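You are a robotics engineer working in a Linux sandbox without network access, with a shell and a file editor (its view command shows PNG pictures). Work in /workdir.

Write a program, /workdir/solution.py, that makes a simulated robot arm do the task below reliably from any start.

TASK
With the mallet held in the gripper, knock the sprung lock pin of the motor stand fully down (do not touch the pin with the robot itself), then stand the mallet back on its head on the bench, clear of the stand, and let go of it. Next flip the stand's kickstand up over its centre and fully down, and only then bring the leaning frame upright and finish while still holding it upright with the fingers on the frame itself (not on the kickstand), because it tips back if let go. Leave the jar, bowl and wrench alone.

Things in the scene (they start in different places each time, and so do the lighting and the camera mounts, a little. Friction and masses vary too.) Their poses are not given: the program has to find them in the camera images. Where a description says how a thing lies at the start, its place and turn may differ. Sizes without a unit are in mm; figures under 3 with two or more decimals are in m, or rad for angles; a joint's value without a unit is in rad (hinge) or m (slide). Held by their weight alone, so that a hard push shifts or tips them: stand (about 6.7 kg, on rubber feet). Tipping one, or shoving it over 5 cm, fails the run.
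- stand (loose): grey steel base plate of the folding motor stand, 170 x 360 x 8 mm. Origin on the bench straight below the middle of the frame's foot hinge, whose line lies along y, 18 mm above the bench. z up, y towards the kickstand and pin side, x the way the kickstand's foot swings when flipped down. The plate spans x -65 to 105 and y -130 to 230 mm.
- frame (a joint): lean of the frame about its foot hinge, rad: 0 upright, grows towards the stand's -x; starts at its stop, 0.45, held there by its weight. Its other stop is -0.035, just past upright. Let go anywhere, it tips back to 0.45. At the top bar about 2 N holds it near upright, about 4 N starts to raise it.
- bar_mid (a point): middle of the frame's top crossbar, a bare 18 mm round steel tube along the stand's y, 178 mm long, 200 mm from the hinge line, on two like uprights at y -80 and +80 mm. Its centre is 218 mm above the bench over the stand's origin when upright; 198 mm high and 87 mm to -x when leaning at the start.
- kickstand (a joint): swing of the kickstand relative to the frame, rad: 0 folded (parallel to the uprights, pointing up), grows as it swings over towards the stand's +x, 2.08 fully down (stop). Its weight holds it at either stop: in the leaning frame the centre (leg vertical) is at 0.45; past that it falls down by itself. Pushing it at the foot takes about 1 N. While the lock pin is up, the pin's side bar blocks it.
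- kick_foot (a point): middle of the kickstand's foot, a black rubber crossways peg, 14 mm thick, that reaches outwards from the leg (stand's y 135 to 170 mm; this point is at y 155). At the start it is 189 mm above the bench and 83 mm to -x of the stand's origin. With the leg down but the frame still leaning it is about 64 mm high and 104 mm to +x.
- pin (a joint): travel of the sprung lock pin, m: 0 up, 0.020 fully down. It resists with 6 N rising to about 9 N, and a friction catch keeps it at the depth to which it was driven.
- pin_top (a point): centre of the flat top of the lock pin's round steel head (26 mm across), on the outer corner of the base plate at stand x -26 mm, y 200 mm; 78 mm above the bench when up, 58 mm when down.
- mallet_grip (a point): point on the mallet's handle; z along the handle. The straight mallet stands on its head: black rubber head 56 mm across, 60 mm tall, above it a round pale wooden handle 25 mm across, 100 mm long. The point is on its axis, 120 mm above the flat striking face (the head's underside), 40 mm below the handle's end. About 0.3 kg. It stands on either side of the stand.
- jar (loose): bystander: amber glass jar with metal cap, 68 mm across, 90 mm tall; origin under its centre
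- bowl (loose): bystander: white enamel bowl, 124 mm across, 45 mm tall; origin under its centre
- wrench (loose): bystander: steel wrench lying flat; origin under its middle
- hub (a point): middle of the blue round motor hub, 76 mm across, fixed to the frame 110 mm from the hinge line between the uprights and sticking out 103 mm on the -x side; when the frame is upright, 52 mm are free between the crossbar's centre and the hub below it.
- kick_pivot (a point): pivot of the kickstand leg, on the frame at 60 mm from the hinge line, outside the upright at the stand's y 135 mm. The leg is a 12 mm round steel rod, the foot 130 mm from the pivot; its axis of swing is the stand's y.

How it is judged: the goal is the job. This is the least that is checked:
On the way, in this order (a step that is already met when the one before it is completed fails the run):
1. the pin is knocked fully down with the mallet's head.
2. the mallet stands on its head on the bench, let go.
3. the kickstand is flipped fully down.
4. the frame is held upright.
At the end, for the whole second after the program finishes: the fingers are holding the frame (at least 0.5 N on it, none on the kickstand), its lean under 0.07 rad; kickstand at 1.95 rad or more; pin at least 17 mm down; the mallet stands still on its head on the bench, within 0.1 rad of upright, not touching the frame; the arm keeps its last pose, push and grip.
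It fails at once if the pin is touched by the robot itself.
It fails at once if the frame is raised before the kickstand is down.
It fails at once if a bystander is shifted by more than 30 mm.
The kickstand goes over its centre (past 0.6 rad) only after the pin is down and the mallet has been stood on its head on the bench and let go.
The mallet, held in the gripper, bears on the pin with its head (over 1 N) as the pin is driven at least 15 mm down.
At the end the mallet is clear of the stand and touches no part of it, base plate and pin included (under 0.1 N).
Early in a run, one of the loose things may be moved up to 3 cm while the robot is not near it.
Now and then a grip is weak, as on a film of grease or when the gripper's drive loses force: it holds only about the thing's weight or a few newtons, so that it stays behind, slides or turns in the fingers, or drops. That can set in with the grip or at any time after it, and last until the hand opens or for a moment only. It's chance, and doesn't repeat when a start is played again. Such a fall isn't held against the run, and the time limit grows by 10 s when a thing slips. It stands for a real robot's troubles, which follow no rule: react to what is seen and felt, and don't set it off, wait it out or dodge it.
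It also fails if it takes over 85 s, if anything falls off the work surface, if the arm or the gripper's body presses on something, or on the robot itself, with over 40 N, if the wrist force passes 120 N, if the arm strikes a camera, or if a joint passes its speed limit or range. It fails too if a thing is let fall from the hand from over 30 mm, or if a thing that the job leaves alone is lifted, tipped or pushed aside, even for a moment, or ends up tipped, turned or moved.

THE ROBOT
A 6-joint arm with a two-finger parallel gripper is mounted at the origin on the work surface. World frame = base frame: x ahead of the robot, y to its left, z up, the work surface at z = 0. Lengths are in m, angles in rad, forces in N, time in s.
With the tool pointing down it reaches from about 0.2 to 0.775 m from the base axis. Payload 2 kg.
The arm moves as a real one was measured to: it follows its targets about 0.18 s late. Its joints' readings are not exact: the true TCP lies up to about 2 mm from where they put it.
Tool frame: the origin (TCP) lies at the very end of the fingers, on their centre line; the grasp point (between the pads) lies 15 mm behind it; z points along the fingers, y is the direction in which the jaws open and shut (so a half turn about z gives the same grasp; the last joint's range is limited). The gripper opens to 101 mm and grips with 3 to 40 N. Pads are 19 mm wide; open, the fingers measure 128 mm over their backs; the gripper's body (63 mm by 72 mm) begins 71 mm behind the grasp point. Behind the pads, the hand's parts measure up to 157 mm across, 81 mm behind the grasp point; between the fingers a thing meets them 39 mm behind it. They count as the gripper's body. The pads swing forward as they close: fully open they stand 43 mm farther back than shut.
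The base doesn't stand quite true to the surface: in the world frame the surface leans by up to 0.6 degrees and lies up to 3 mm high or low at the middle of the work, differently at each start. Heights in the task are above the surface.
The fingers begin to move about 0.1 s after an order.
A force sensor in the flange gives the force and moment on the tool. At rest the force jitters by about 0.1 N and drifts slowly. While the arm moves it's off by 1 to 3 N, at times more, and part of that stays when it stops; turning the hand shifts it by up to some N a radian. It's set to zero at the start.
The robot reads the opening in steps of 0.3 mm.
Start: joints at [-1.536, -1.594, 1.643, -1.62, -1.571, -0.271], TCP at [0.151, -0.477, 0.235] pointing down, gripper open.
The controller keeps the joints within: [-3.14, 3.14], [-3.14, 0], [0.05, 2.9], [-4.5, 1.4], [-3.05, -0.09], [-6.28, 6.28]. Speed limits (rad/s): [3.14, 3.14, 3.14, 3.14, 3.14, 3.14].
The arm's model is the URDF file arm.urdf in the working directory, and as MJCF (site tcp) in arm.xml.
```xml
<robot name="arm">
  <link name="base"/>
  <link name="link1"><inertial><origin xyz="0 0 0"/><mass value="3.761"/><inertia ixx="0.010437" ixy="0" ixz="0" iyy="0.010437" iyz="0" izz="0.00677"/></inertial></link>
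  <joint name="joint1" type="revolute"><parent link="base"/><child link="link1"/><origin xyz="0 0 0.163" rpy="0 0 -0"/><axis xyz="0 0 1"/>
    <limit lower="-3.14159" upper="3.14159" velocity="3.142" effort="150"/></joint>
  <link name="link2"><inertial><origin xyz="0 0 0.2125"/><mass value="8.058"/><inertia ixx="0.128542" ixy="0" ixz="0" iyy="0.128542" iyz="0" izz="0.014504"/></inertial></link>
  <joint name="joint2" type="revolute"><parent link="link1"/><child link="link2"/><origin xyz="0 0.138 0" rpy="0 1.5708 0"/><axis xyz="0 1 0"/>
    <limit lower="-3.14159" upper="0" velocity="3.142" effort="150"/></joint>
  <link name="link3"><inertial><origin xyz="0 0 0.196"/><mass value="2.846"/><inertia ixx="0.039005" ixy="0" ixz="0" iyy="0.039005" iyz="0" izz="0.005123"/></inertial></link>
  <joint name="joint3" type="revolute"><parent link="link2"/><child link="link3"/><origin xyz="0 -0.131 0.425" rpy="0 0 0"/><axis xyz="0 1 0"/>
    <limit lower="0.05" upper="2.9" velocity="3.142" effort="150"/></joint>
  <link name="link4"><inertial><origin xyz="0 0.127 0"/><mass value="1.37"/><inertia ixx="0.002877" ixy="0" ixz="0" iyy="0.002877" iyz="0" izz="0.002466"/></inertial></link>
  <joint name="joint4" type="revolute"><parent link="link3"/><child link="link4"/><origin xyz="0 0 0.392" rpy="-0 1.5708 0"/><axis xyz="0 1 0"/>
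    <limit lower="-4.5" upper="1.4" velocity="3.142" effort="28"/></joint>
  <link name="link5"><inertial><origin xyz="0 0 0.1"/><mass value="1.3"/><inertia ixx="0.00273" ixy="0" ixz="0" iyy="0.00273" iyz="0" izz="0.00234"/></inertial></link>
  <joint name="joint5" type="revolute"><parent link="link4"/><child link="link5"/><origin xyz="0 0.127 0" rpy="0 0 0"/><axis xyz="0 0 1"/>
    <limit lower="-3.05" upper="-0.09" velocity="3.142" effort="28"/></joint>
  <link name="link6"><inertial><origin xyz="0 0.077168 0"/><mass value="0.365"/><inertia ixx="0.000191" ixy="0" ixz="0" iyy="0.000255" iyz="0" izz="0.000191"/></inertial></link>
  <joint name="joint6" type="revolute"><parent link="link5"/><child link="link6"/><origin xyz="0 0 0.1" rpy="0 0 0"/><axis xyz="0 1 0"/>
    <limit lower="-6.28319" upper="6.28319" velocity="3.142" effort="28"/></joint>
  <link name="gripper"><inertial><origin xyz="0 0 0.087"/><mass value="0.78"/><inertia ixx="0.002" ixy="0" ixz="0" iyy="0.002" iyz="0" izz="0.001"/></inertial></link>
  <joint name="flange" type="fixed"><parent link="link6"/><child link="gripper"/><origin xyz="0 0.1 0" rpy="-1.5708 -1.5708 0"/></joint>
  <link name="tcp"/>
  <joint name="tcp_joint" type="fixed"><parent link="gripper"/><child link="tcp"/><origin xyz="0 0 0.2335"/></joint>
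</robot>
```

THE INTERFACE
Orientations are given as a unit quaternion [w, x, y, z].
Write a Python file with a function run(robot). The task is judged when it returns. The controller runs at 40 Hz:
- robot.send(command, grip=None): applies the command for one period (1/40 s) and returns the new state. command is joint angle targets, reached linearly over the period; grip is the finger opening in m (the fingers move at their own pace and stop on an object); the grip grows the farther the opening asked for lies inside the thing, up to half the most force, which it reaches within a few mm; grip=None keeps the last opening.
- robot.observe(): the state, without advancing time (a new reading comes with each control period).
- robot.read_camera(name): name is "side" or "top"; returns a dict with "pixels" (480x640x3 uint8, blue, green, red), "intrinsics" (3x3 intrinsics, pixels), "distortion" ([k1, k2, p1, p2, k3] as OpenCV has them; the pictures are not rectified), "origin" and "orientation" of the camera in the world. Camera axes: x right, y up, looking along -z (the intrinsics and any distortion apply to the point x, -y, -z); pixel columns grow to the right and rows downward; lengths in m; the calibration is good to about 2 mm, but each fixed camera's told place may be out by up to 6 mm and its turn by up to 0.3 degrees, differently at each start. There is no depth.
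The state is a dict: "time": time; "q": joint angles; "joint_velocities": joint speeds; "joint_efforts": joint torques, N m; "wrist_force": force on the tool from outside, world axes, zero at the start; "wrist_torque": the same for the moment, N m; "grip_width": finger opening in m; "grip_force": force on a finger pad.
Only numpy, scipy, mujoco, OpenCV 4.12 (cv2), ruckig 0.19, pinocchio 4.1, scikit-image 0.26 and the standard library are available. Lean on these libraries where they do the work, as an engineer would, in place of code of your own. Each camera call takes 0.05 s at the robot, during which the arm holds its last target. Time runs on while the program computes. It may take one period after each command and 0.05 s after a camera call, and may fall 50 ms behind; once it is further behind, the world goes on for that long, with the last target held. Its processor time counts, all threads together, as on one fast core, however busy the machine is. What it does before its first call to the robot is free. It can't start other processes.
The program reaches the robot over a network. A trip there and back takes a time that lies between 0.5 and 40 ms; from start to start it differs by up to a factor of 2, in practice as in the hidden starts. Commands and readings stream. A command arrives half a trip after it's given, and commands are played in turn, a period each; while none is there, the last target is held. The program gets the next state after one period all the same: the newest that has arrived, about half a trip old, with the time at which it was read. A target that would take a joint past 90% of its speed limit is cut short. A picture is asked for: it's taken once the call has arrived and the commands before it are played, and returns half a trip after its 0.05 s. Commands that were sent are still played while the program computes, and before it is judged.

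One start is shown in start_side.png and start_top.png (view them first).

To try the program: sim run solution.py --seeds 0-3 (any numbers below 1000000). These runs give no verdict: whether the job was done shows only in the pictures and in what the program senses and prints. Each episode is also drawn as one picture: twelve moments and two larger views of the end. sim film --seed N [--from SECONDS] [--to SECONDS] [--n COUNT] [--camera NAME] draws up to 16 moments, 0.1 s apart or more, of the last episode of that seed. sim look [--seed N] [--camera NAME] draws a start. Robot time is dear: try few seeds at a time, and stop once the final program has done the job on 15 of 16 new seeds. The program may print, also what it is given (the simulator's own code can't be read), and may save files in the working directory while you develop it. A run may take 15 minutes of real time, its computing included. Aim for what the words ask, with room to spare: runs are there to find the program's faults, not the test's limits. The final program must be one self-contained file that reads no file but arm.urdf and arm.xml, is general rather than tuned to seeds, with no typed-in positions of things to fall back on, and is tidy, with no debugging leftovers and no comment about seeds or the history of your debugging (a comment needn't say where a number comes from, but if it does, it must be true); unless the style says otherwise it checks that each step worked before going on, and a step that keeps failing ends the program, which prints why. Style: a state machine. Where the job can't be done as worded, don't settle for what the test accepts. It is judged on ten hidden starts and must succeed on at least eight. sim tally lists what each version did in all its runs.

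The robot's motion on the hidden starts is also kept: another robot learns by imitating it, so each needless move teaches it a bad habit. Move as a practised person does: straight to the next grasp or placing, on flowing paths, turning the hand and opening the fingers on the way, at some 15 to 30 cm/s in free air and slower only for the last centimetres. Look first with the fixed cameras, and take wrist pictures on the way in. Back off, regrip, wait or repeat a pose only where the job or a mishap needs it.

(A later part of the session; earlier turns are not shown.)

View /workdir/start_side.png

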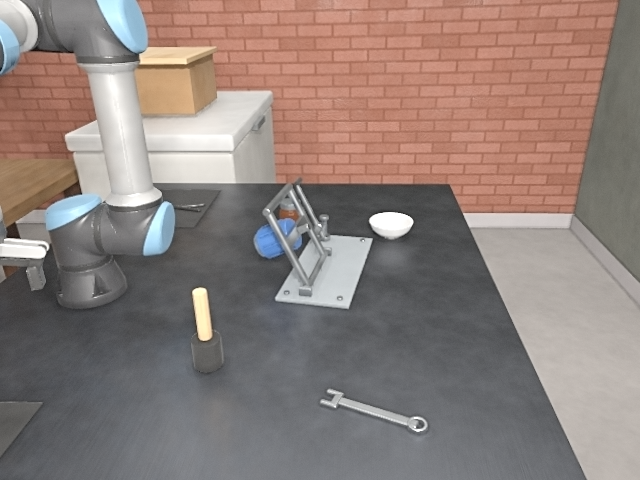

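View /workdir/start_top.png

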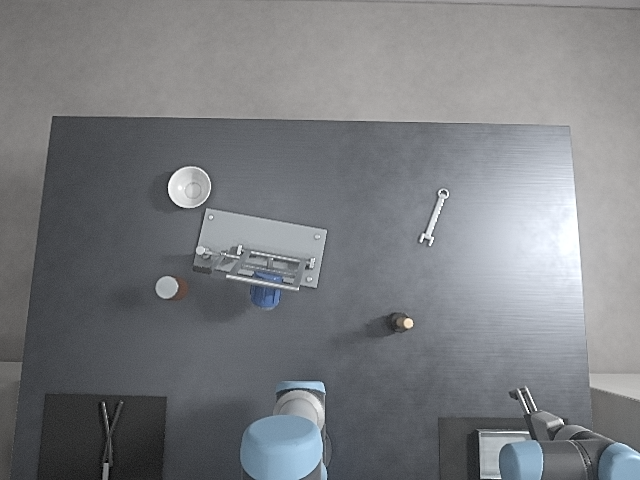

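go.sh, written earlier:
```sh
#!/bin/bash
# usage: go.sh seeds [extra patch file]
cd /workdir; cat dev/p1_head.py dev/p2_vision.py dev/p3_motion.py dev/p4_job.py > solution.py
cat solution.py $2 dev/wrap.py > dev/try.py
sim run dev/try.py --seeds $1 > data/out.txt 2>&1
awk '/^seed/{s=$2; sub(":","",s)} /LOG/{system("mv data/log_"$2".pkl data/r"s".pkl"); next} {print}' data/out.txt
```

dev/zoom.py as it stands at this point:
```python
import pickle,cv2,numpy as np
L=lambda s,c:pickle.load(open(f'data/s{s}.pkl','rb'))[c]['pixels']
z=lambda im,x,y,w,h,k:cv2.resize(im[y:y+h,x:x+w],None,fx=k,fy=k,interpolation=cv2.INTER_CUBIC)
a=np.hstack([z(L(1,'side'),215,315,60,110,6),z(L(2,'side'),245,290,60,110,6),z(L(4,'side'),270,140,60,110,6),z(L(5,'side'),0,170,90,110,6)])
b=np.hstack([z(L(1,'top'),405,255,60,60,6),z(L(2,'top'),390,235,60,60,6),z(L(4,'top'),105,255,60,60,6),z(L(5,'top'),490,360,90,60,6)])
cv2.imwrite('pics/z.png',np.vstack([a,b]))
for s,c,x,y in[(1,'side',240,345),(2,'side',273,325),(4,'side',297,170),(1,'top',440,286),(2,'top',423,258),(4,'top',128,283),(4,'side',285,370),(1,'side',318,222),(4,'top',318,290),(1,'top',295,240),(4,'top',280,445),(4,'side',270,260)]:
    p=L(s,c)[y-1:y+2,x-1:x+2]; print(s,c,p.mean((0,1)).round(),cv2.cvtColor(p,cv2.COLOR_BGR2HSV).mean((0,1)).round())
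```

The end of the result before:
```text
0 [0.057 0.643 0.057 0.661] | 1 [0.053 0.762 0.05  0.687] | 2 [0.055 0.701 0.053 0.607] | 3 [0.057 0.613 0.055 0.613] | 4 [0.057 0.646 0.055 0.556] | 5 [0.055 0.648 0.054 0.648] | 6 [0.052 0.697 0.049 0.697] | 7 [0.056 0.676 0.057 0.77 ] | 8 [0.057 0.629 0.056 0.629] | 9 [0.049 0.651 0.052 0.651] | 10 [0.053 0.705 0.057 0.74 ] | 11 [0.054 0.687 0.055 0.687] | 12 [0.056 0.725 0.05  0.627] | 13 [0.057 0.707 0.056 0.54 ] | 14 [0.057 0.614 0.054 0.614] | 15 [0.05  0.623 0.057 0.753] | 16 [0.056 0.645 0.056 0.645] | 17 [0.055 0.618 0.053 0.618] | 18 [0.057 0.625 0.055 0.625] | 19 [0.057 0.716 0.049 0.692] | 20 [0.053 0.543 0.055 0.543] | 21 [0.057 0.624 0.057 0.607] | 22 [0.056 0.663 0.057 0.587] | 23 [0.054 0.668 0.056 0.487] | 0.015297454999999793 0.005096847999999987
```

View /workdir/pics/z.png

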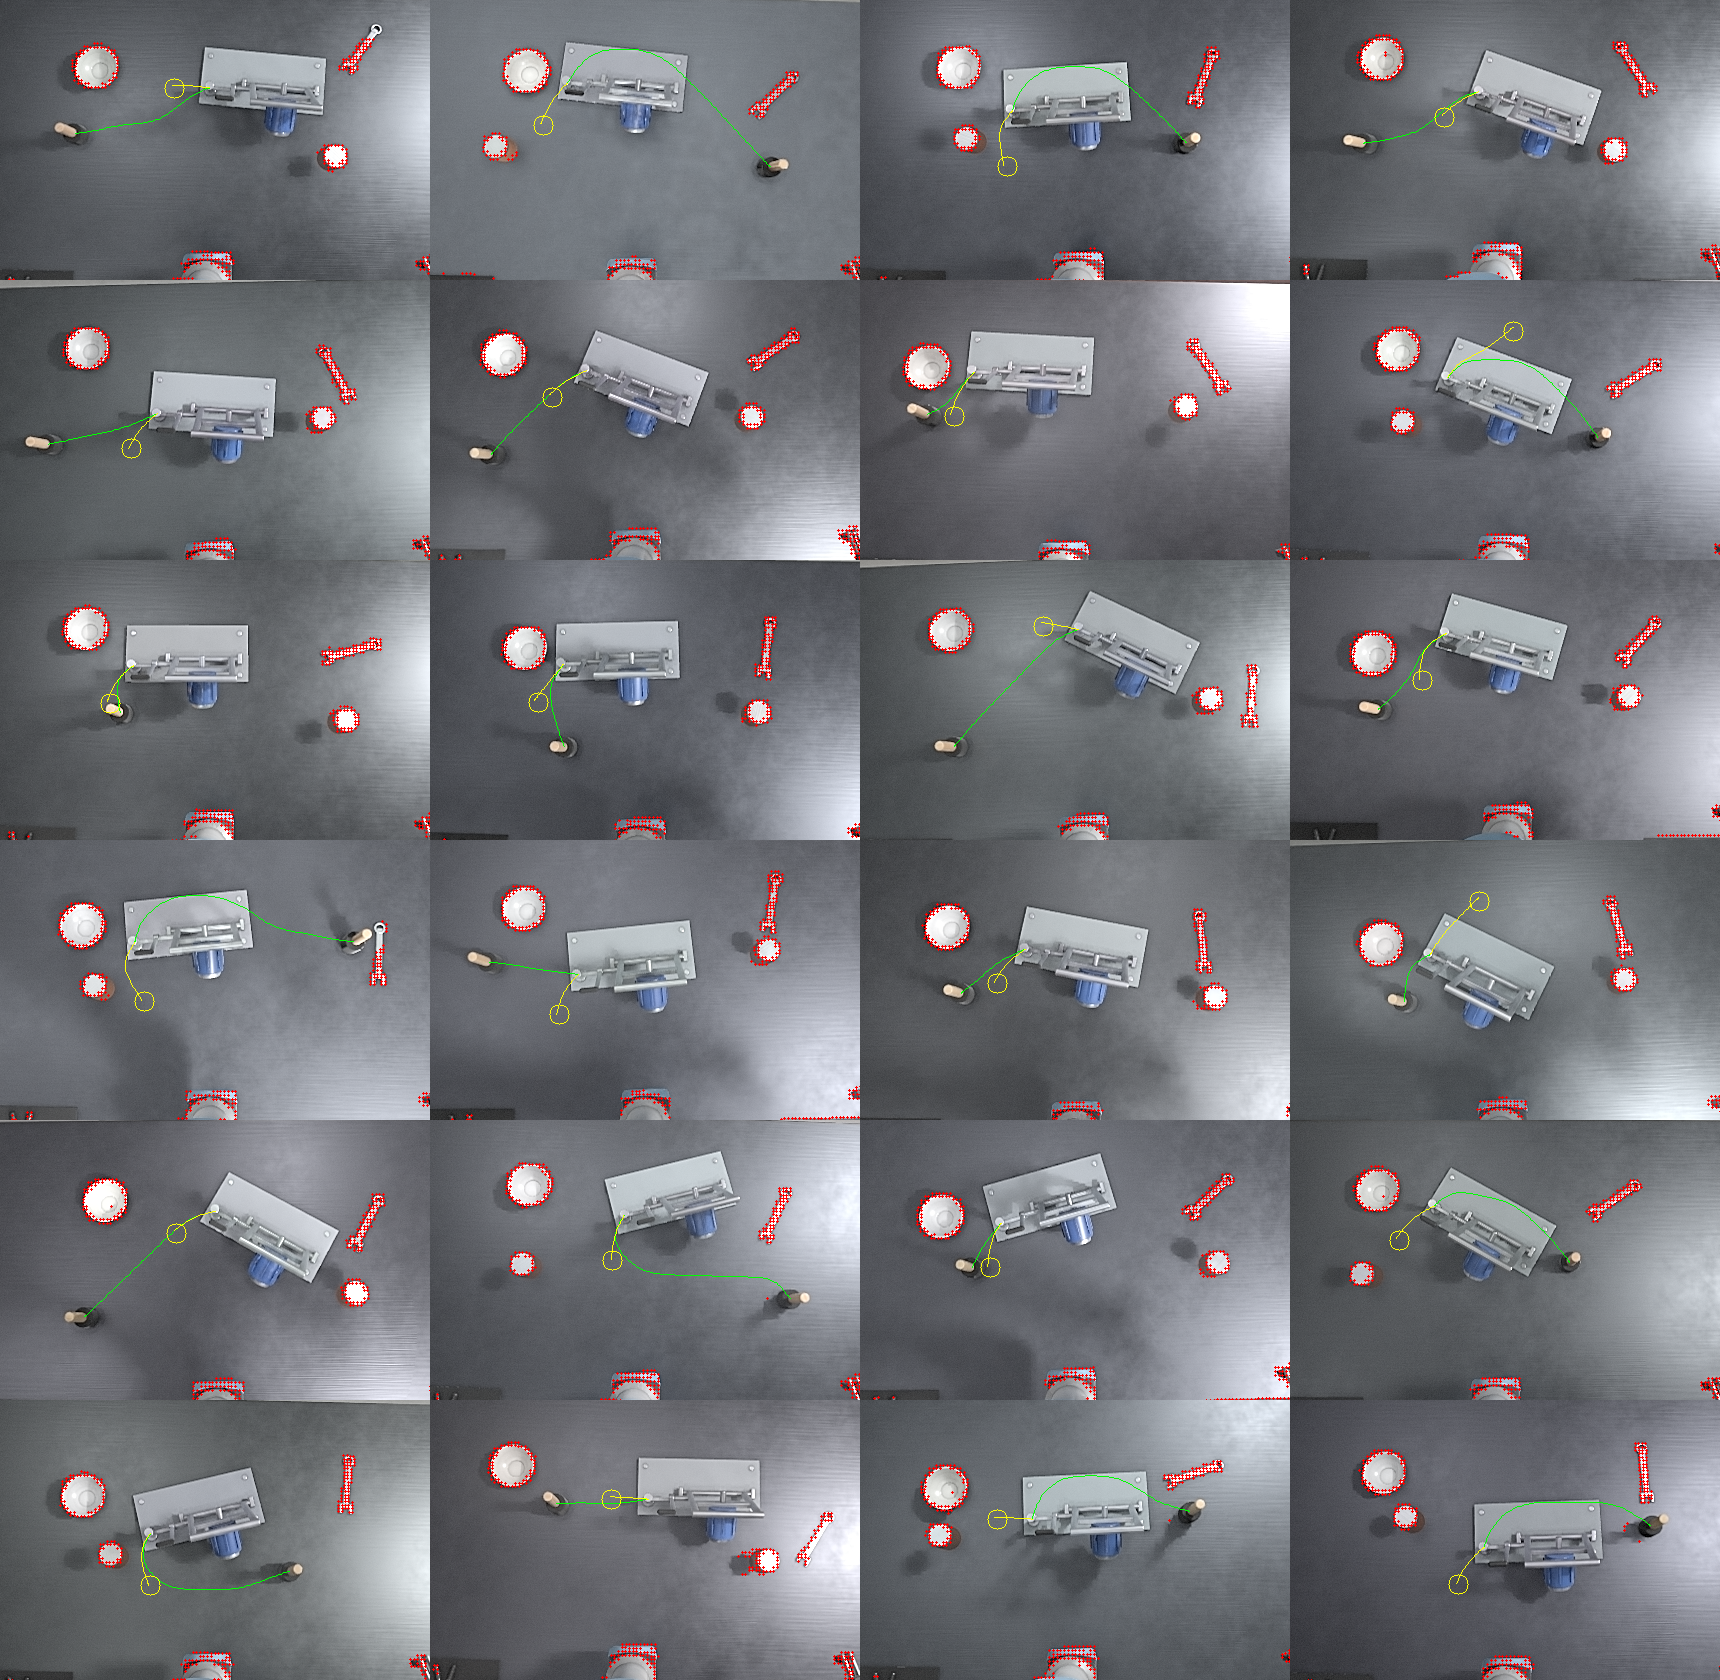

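```bash
cd /workdir; dev/go.sh 2-3; ls pics
```

```text
seed 2: ran (18.17 s, 0.07 s of it while the program computed)
  peaks (forces smoothed over 0.04 s; joint_speed as a share of its limit): {'wrist_N': 19.2, 'joint_speed': 0.63}
  printed:
      0.0 s  survey
      0.0 s  reach_for_mallet
      2.1 s  grip_mallet
      2.9 s  the stand has moved by 29 mm
      3.3 s  carry_to_pin
      6.5 s  knock_pin
      7.6 s  met 0.19260696869442018 stop 0.1749 expected 0.1733 push 18.1
      7.6 s  put_mallet_down
     10.2 s  spot [0.57 0.44 0.  ] seen [ 5.74392127e-01  4.43664427e-01  2.42422005e-06 -3.24464193e-04] z 0.0030
     10.2 s  flip_kickstand
     13.1 s  grip_frame
     14.4 s  [np.float32(0.38), np.float32(1.0)]
     15.4 s  raise_frame
    done
seed 3: ran (8.86 s, 0.07 s of it while the program computed)
  peaks (forces smoothed over 0.04 s; joint_speed as a share of its limit): {'wrist_N': 1.41, 'joint_speed': 0.28}
  printed:
      0.0 s  survey
      0.0 s  reach_for_mallet
      3.9 s  grip_mallet
      3.9 s  the mallet has moved by 25 mm
      6.3 s  the fingers missed the handle
      6.3 s  find_mallet
    gave up: lost
seed 2 drawn, picture: /workdir/pics/film_26_2.png
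seed 3 drawn, picture: /workdir/pics/film_26_3.png
2 run
film_26_2.png
film_26_3.png
look_1.png
m_side0.png
m_side1.png
m_top0.png
m_top1.png
z.png
```

View /workdir/pics/film_26_2.png

```bash
cd /workdir; cat > dev/shots.py <<'E'
import pickle,cv2,numpy as np,sys
ims=[]
for s in sys.argv[1:]:
  d=pickle.load(open(f'data/r{s}.pkl','rb'))
  for t,n,c in d['shots']:
    im=c['pixels'][100:420,100:520].copy(); cv2.putText(im,f'{s}: {t:.1f} {n}',(5,20),0,.6,(0,255,255),2); ims.append(im)
while len(ims)%4: ims.append(0*ims[0])
cv2.imwrite('pics/z.png',np.vstack([np.hstack(ims[i:i+4]) for i in range(0,len(ims),4)]))
E
python dev/shots.py 3
cat > dev/trace.py <<'E'
import pickle,numpy as np,sys,mujoco
m=mujoco.MjModel.from_xml_path('arm.xml'); D=mujoco.MjData(m)
def fk(q): D.qpos[:]=q; mujoco.mj_kinematics(m,D); return D.site_xpos[0].copy()
d=pickle.load(open(f'data/r{sys.argv[1]}.pkl','rb')); k=int(sys.argv[4]) if len(sys.argv)>4 else 1
np.set_printoptions(precision=1,suppress=True,floatmode='fixed')
for q,g,s in d['rows'][::k]:
    if float(sys.argv[2])<=s['time']<=float(sys.argv[3]): print('%.2f cz %.1f'%(s['time'],fk(q)[2]*1e3),fk(s['q'])*1e3,'F',s['wrist_force'],'g %.0f %.1f %.1f'%(g*1e3,s['grip_width']*1e3,s['grip_force']))
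E
python dev/trace.py 2 2.1 3.8 3; echo;python dev/trace.py 2 6.2 8.2 2; echo; python dev/trace.py 2 9.2 10.4 2; echo; python dev/trace.py 2 11.8 17 5
```

View /workdir/pics/z.png

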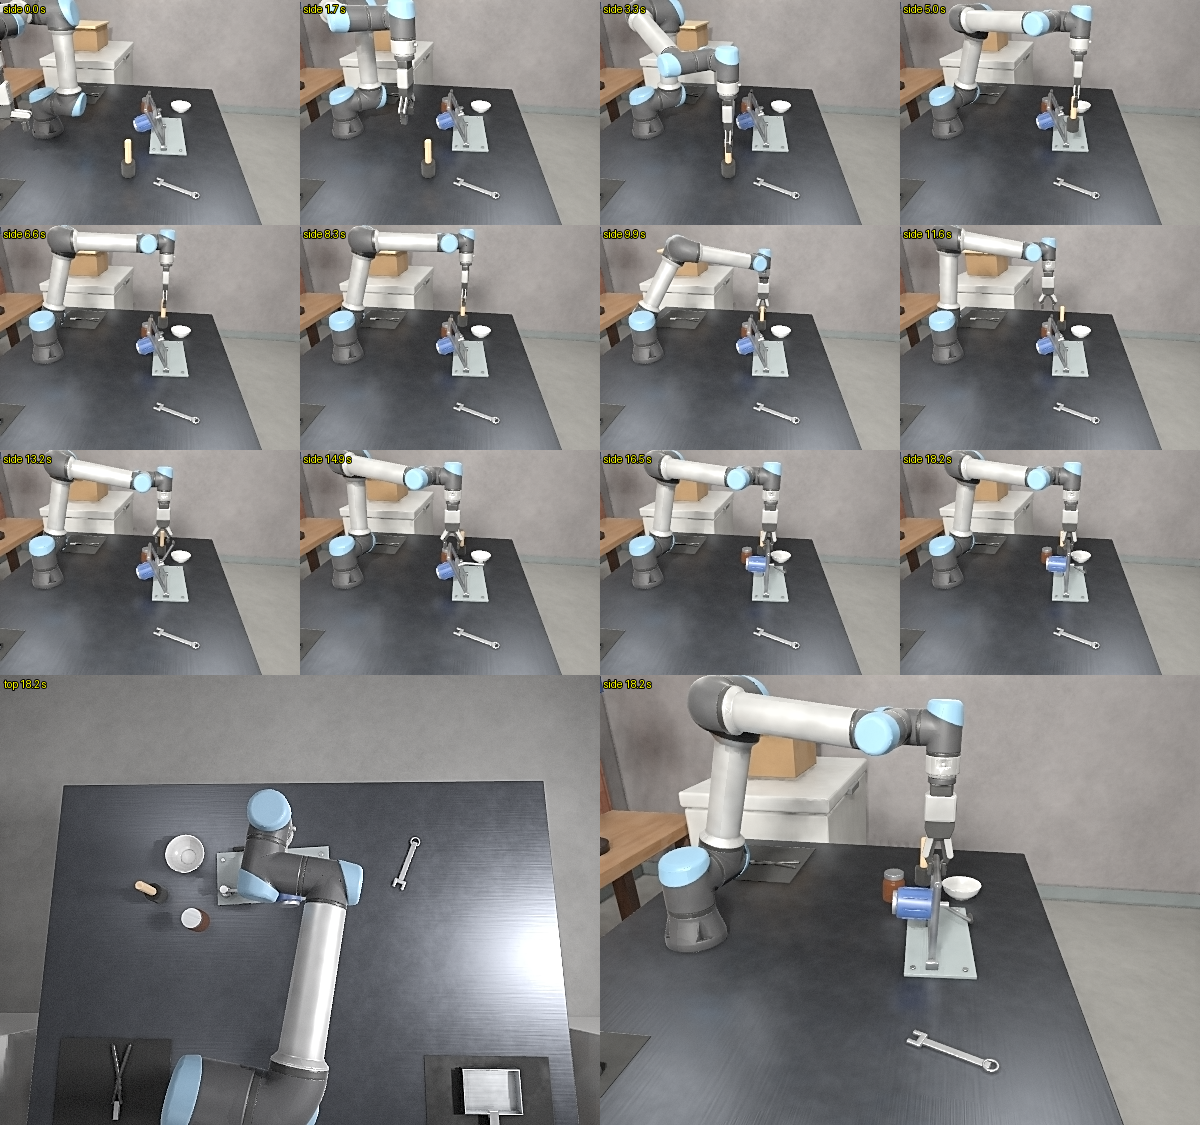

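```text
2.15 cz 187.3 [ 480.1 -281.7  198.6] F [-0.6  2.3 -0.5] g 65 64.9 0.0
2.23 cz 180.1 [ 481.6 -280.7  193.2] F [-0.8  2.9  0.2] g 65 64.9 0.0
2.30 cz 170.0 [ 482.3 -280.4  188.2] F [-0.2  2.6  0.9] g 65 64.9 0.0
2.38 cz 158.8 [ 482.7 -280.3  181.4] F [-0.9  2.5  0.7] g 65 64.9 0.0
2.45 cz 147.5 [ 482.9 -280.2  172.6] F [-0.8  2.5  0.1] g 65 64.9 0.0
2.52 cz 136.3 [ 482.9 -280.2  162.5] F [-0.7  2.5  0.6] g 65 64.9 0.0
2.60 cz 125.4 [ 483.0 -280.2  151.7] F [-0.3  2.2  0.9] g 65 64.9 0.0
2.67 cz 117.3 [ 483.0 -280.2  140.7] F [-1.3  2.6 -0.1] g 65 64.9 0.0
2.75 cz 113.8 [ 482.9 -280.1  130.5] F [-0.2  3.6 -0.9] g 65 64.9 0.0
2.83 cz 113.3 [ 482.8 -280.0  122.5] F [-1.7  2.3 -1.1] g 65 64.9 0.0
3.02 cz 113.3 [ 482.7 -280.0  114.4] F [-0.2  2.0 -0.6] g 15 54.8 0.0
3.10 cz 113.3 [ 482.8 -280.0  113.8] F [-0.4  2.2 -0.4] g 15 45.1 0.0
3.17 cz 113.3 [ 482.8 -280.0  113.5] F [-0.3  2.1  0.0] g 15 35.6 0.0
3.25 cz 113.3 [ 482.8 -280.0  113.4] F [-0.2  1.9  0.2] g 15 26.1 0.0
3.33 cz 113.4 [ 482.9 -280.1  113.5] F [-0.5  1.9  3.5] g 15 24.1 17.3
3.40 cz 115.5 [ 482.9 -280.1  113.5] F [-0.5  1.9  2.2] g 15 24.1 17.3
3.48 cz 122.0 [ 482.7 -279.9  113.8] F [-0.3  2.1 -3.9] g 15 24.1 18.2
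3.55 cz 133.2 [ 482.5 -279.7  115.9] F [-0.1  2.3 -4.4] g 15 24.1 18.2
3.62 cz 148.9 [ 482.5 -279.7  121.6] F [-0.5  1.5 -5.0] g 15 24.1 18.2
3.70 cz 167.5 [ 482.5 -279.7  131.3] F [-0.5  1.9 -4.7] g 15 24.1 18.2
3.77 cz 186.1 [ 482.8 -279.8  144.9] F [-1.3  3.3 -4.3] g 15 24.1 18.2

6.20 cz 238.1 [656.9 195.3 234.5] F [ 1.0  3.6 -4.3] g 15 24.1 18.2
6.25 cz 238.6 [646.7 203.0 235.3] F [-0.2  2.0 -3.6] g 15 24.1 18.2
6.30 cz 238.1 [636.3 209.3 236.3] F [ 0.9  2.4 -3.9] g 15 24.1 18.2
6.35 cz 235.8 [626.1 214.4 237.2] F [-0.8  4.5 -3.4] g 15 24.1 18.2
6.40 cz 231.7 [616.3 218.5 237.5] F [-1.2  2.5 -3.3] g 15 24.1 18.2
6.45 cz 226.8 [607.2 221.8 236.9] F [-0.7  2.8 -2.3] g 15 24.1 18.2
6.50 cz 222.4 [599.5 224.3 235.0] F [-1.4  2.1 -2.8] g 15 24.1 18.2
6.55 cz 218.3 [593.4 226.0 232.1] F [-0.5  2.7 -3.5] g 15 24.1 18.2
6.66 cz 214.3 [585.9 227.9 224.3] F [-1.3  1.9 -4.6] g 15 24.1 18.2
6.71 cz 210.3 [584.3 228.2 221.5] F [ 0.3  2.4 -4.3] g 15 24.1 18.2
6.76 cz 206.3 [583.4 228.5 218.6] F [ 0.6  2.5 -3.4] g 15 24.1 18.2
6.81 cz 202.3 [582.9 228.6 215.4] F [ 0.8  2.6 -2.4] g 15 24.1 18.2
6.86 cz 198.3 [582.6 228.6 211.8] F [-0.1  2.8 -2.8] g 15 24.1 18.2
6.91 cz 194.3 [582.4 228.7 208.1] F [-1.1  2.7 -3.0] g 15 24.1 18.2
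6.96 cz 190.3 [582.3 228.7 204.2] F [-0.4  2.8 -3.0] g 15 24.1 18.2
7.01 cz 186.3 [582.2 228.7 200.3] F [-0.1  2.1 -2.9] g 15 24.1 18.2
7.06 cz 182.5 [582.2 228.7 196.3] F [-0.4  2.5 -3.4] g 15 24.1 18.2
7.11 cz 180.0 [582.3 228.7 192.6] F [-0.5  2.4  3.6] g 15 24.1 18.7
7.16 cz 178.0 [582.4 228.7 189.1] F [-0.5  2.4  3.9] g 15 24.1 18.7
7.21 cz 176.8 [582.4 228.7 185.7] F [-1.2  2.7  3.8] g 15 24.1 18.7
7.26 cz 176.0 [582.4 228.7 182.9] F [-1.3  2.2  3.8] g 15 24.1 18.7
7.31 cz 175.2 [582.3 228.8 180.7] F [-0.9  2.3  4.1] g 15 24.1 18.8
7.36 cz 174.5 [582.4 228.8 179.0] F [-1.1  3.2  4.0] g 15 24.1 18.8
7.41 cz 173.7 [582.4 228.8 177.7] F [-0.9  2.7  4.4] g 15 24.1 18.8
7.46 cz 173.0 [582.4 228.8 176.6] F [-0.9  2.8  4.2] g 15 24.1 18.8
7.51 cz 172.2 [582.4 228.8 175.6] F [-0.9  2.6  4.0] g 15 24.1 18.8
7.56 cz 171.5 [582.6 228.8 175.0] F [-1.8  2.0 13.3] g 15 24.1 19.5
7.61 cz 174.9 [582.9 228.8 174.8] F [-1.7  2.1 19.3] g 15 24.1 20.1
7.66 cz 175.0 [583.1 228.9 174.7] F [-2.2  2.0 20.3] g 15 24.1 20.2
7.71 cz 176.1 [583.0 228.9 174.9] F [-2.3  2.1 12.4] g 15 24.1 19.7
7.76 cz 178.8 [582.9 228.9 175.1] F [-2.1  2.0  6.8] g 15 24.1 19.2
7.81 cz 183.7 [582.7 228.8 175.4] F [-1.5  2.4 -2.1] g 15 24.1 18.5
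7.86 cz 190.8 [582.4 228.8 176.3] F [-1.1  2.1 -4.7] g 15 24.1 18.3
7.91 cz 199.7 [582.3 228.7 178.8] F [-1.1  1.8 -5.0] g 15 24.1 18.3
7.96 cz 209.7 [582.3 228.8 183.1] F [-1.1  2.2 -4.4] g 15 24.1 18.3
8.01 cz 219.1 [582.4 228.9 189.1] F [-0.2  2.3 -4.1] g 15 24.1 18.3
8.06 cz 226.6 [582.6 229.2 196.6] F [-0.8  2.8 -3.3] g 15 24.1 18.3
8.11 cz 231.7 [582.9 230.0 204.8] F [ 0.8  1.8 -2.4] g 15 24.1 18.2
8.16 cz 234.7 [583.3 231.6 212.9] F [-0.4  1.0 -3.0] g 15 24.1 18.2

9.21 cz 162.6 [571.4 434.6 205.4] F [ 1.1  0.1 -4.5] g 15 24.1 18.2
9.26 cz 151.0 [571.1 436.7 194.1] F [ 0.4  0.2 -4.0] g 15 24.1 18.2
9.31 cz 141.4 [570.8 438.1 182.0] F [ 0.4 -0.2 -3.3] g 15 24.1 18.2
9.36 cz 134.1 [570.6 438.9 170.0] F [ 0.3  0.2 -2.6] g 15 24.1 18.2
9.41 cz 129.0 [570.4 439.4 158.9] F [-0.0  0.3 -3.4] g 15 24.1 18.2
9.46 cz 125.9 [570.2 439.6 149.1] F [ 0.8 -0.6 -3.7] g 15 24.1 18.2
9.51 cz 124.2 [570.0 439.7 141.1] F [-0.8 -2.0 -5.2] g 15 24.1 18.2
9.56 cz 123.1 [569.9 439.8 134.9] F [ 0.1 -1.2 -4.1] g 15 24.1 18.2
9.61 cz 122.1 [569.8 439.8 130.4] F [-0.0 -1.0 -4.2] g 15 24.1 18.2
9.66 cz 121.1 [569.8 439.8 127.2] F [ 0.6 -1.1 -3.5] g 15 24.1 18.2
9.71 cz 120.1 [569.8 439.8 124.9] F [ 0.4 -1.2 -3.6] g 15 24.1 18.2
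9.76 cz 119.1 [569.8 439.9 123.2] F [-0.6 -0.8 -3.7] g 15 24.1 18.2
9.81 cz 118.1 [569.8 439.9 121.8] F [-0.5 -0.7 -3.9] g 15 24.1 18.2
9.86 cz 117.1 [569.8 439.9 120.5] F [-0.1 -0.6 -3.8] g 15 24.1 18.2
9.91 cz 116.1 [569.8 439.9 119.4] F [-0.3 -1.4 -4.0] g 15 24.1 18.2
9.96 cz 115.1 [570.0 439.9 118.6] F [-0.8 -3.0  5.4] g 15 24.1 19.0
10.01 cz 118.6 [570.3 440.0 118.2] F [-1.4 -2.5  6.8] g 50 24.1 19.1
10.06 cz 118.6 [570.2 439.9 117.8] F [-0.8 -2.3  4.9] g 50 24.1 18.9
10.11 cz 118.6 [570.1 439.8 117.9] F [-0.4 -1.1 -0.5] g 50 25.3 0.0
10.16 cz 118.6 [570.0 439.9 118.0] F [-0.3 -0.7 -0.1] g 50 31.3 0.0
10.33 cz 118.6 [570.0 439.9 118.5] F [-0.2 -0.9 -0.2] g 50 49.9 0.0
10.38 cz 119.1 [570.0 439.9 118.5] F [-0.3 -0.6 -0.1] g 50 49.9 0.0

11.83 cz 173.8 [467.7 226.8 179.8] F [-0.2 -1.5  0.5] g 50 49.9 0.0
11.96 cz 170.8 [459.9 199.8 175.9] F [-0.6 -0.9  1.1] g 50 49.9 0.0
12.08 cz 170.8 [460.6 184.1 172.7] F [-0.5 -0.9 -0.6] g 50 49.9 0.0
12.21 cz 172.7 [468.4 179.1 171.4] F [-0.2 -1.8 -0.4] g 50 49.9 0.0
12.33 cz 175.5 [480.7 178.4 172.4] F [-1.0 -0.8  1.6] g 50 49.9 0.7
12.46 cz 178.3 [494.8 178.8 174.6] F [-1.2 -1.4  1.2] g 50 49.9 0.5
12.58 cz 180.3 [509.3 179.5 177.2] F [-1.2 -1.6 -0.3] g 50 49.9 0.3
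12.71 cz 180.7 [524.1 180.3 179.4] F [-0.8 -1.1  1.3] g 50 49.9 0.2
12.83 cz 179.5 [538.9 181.2 180.4] F [-1.0 -0.2  1.1] g 50 49.9 0.1
12.96 cz 176.8 [553.7 182.0 179.9] F [ 0.1 -0.9  0.3] g 50 49.9 0.0
13.08 cz 173.9 [568.4 182.8 177.9] F [-0.4 -0.8 -0.0] g 50 49.9 0.0
13.21 cz 177.2 [581.0 183.5 175.3] F [-0.2 -1.0 -0.7] g 50 49.9 0.0
13.33 cz 189.2 [588.9 183.8 176.5] F [-0.3 -0.7 -1.0] g 50 49.9 0.0
13.46 cz 210.5 [594.8 181.8 185.3] F [-0.3 -0.5 -0.5] g 50 49.9 0.0
13.58 cz 233.6 [598.2 172.3 202.4] F [-0.2 -0.7 -1.6] g 50 49.9 0.0
13.71 cz 251.3 [595.9 152.8 223.6] F [-0.9 -0.9 -0.6] g 50 49.9 0.0
13.83 cz 263.7 [587.9 127.1 242.9] F [ 0.1 -1.1  0.1] g 50 49.9 0.0
13.96 cz 267.8 [576.0  98.6 257.4] F [-0.2  0.5  0.7] g 50 49.9 0.0
14.08 cz 260.0 [562.3  69.8 264.7] F [ 0.6 -1.1  0.6] g 50 49.9 0.0
14.21 cz 244.3 [550.5  47.2 261.7] F [-1.1 -0.8  0.5] g 50 49.9 0.0
14.33 cz 231.0 [543.1  33.8 250.2] F [ 0.0 -0.3 -0.1] g 50 49.9 0.0
14.58 cz 220.6 [538.6  26.5 229.7] F [-0.6  0.3  0.4] g 50 49.9 0.0
14.71 cz 205.0 [538.5  26.0 223.3] F [ 0.2 -0.4  0.3] g 50 49.9 0.0
14.83 cz 190.7 [538.5  25.9 210.9] F [-1.0 -0.8  0.5] g 50 49.9 0.0
14.96 cz 187.0 [538.3  25.9 197.3] F [-1.0 -1.1  0.0] g 50 49.9 0.0
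15.08 cz 187.0 [538.2  25.9 190.0] F [-1.0 -0.2  0.0] g 8 49.9 0.0
15.21 cz 187.0 [538.1  25.8 187.7] F [-14.1  -0.9  11.8] g 8 36.7 6.3
15.33 cz 187.0 [537.8  25.8 187.5] F [-8.4 -0.9  7.9] g 8 21.0 3.6
15.46 cz 187.1 [537.9  25.8 187.5] F [-8.4 -0.7 11.2] g 8 16.9 17.6
15.58 cz 190.1 [538.4  25.9 187.8] F [-9.7 -0.5 11.6] g 8 16.9 17.7
15.71 cz 195.0 [543.6  26.1 189.8] F [-10.8  -1.1  11.6] g 8 16.9 17.7
15.83 cz 198.9 [554.7  26.8 193.7] F [-9.2 -0.2 11.0] g 8 16.9 17.6
15.96 cz 201.7 [568.2  27.5 197.6] F [-6.2 -0.8  9.4] g 8 16.9 17.6
16.08 cz 203.4 [582.7  28.3 200.8] F [-6.4 -0.4  7.8] g 8 16.9 17.6
16.21 cz 204.2 [597.4  29.2 203.0] F [-4.5 -1.1  6.9] g 8 16.9 17.7
16.33 cz 204.3 [610.0  29.9 204.0] F [-3.2 -0.4  5.9] g 8 16.9 17.5
16.46 cz 204.3 [616.0  30.2 204.4] F [-3.6 -0.9  3.4] g 8 16.9 17.6
16.58 cz 204.3 [617.8  30.3 204.4] F [-3.2 -1.1  4.1] g 8 16.9 17.5
```

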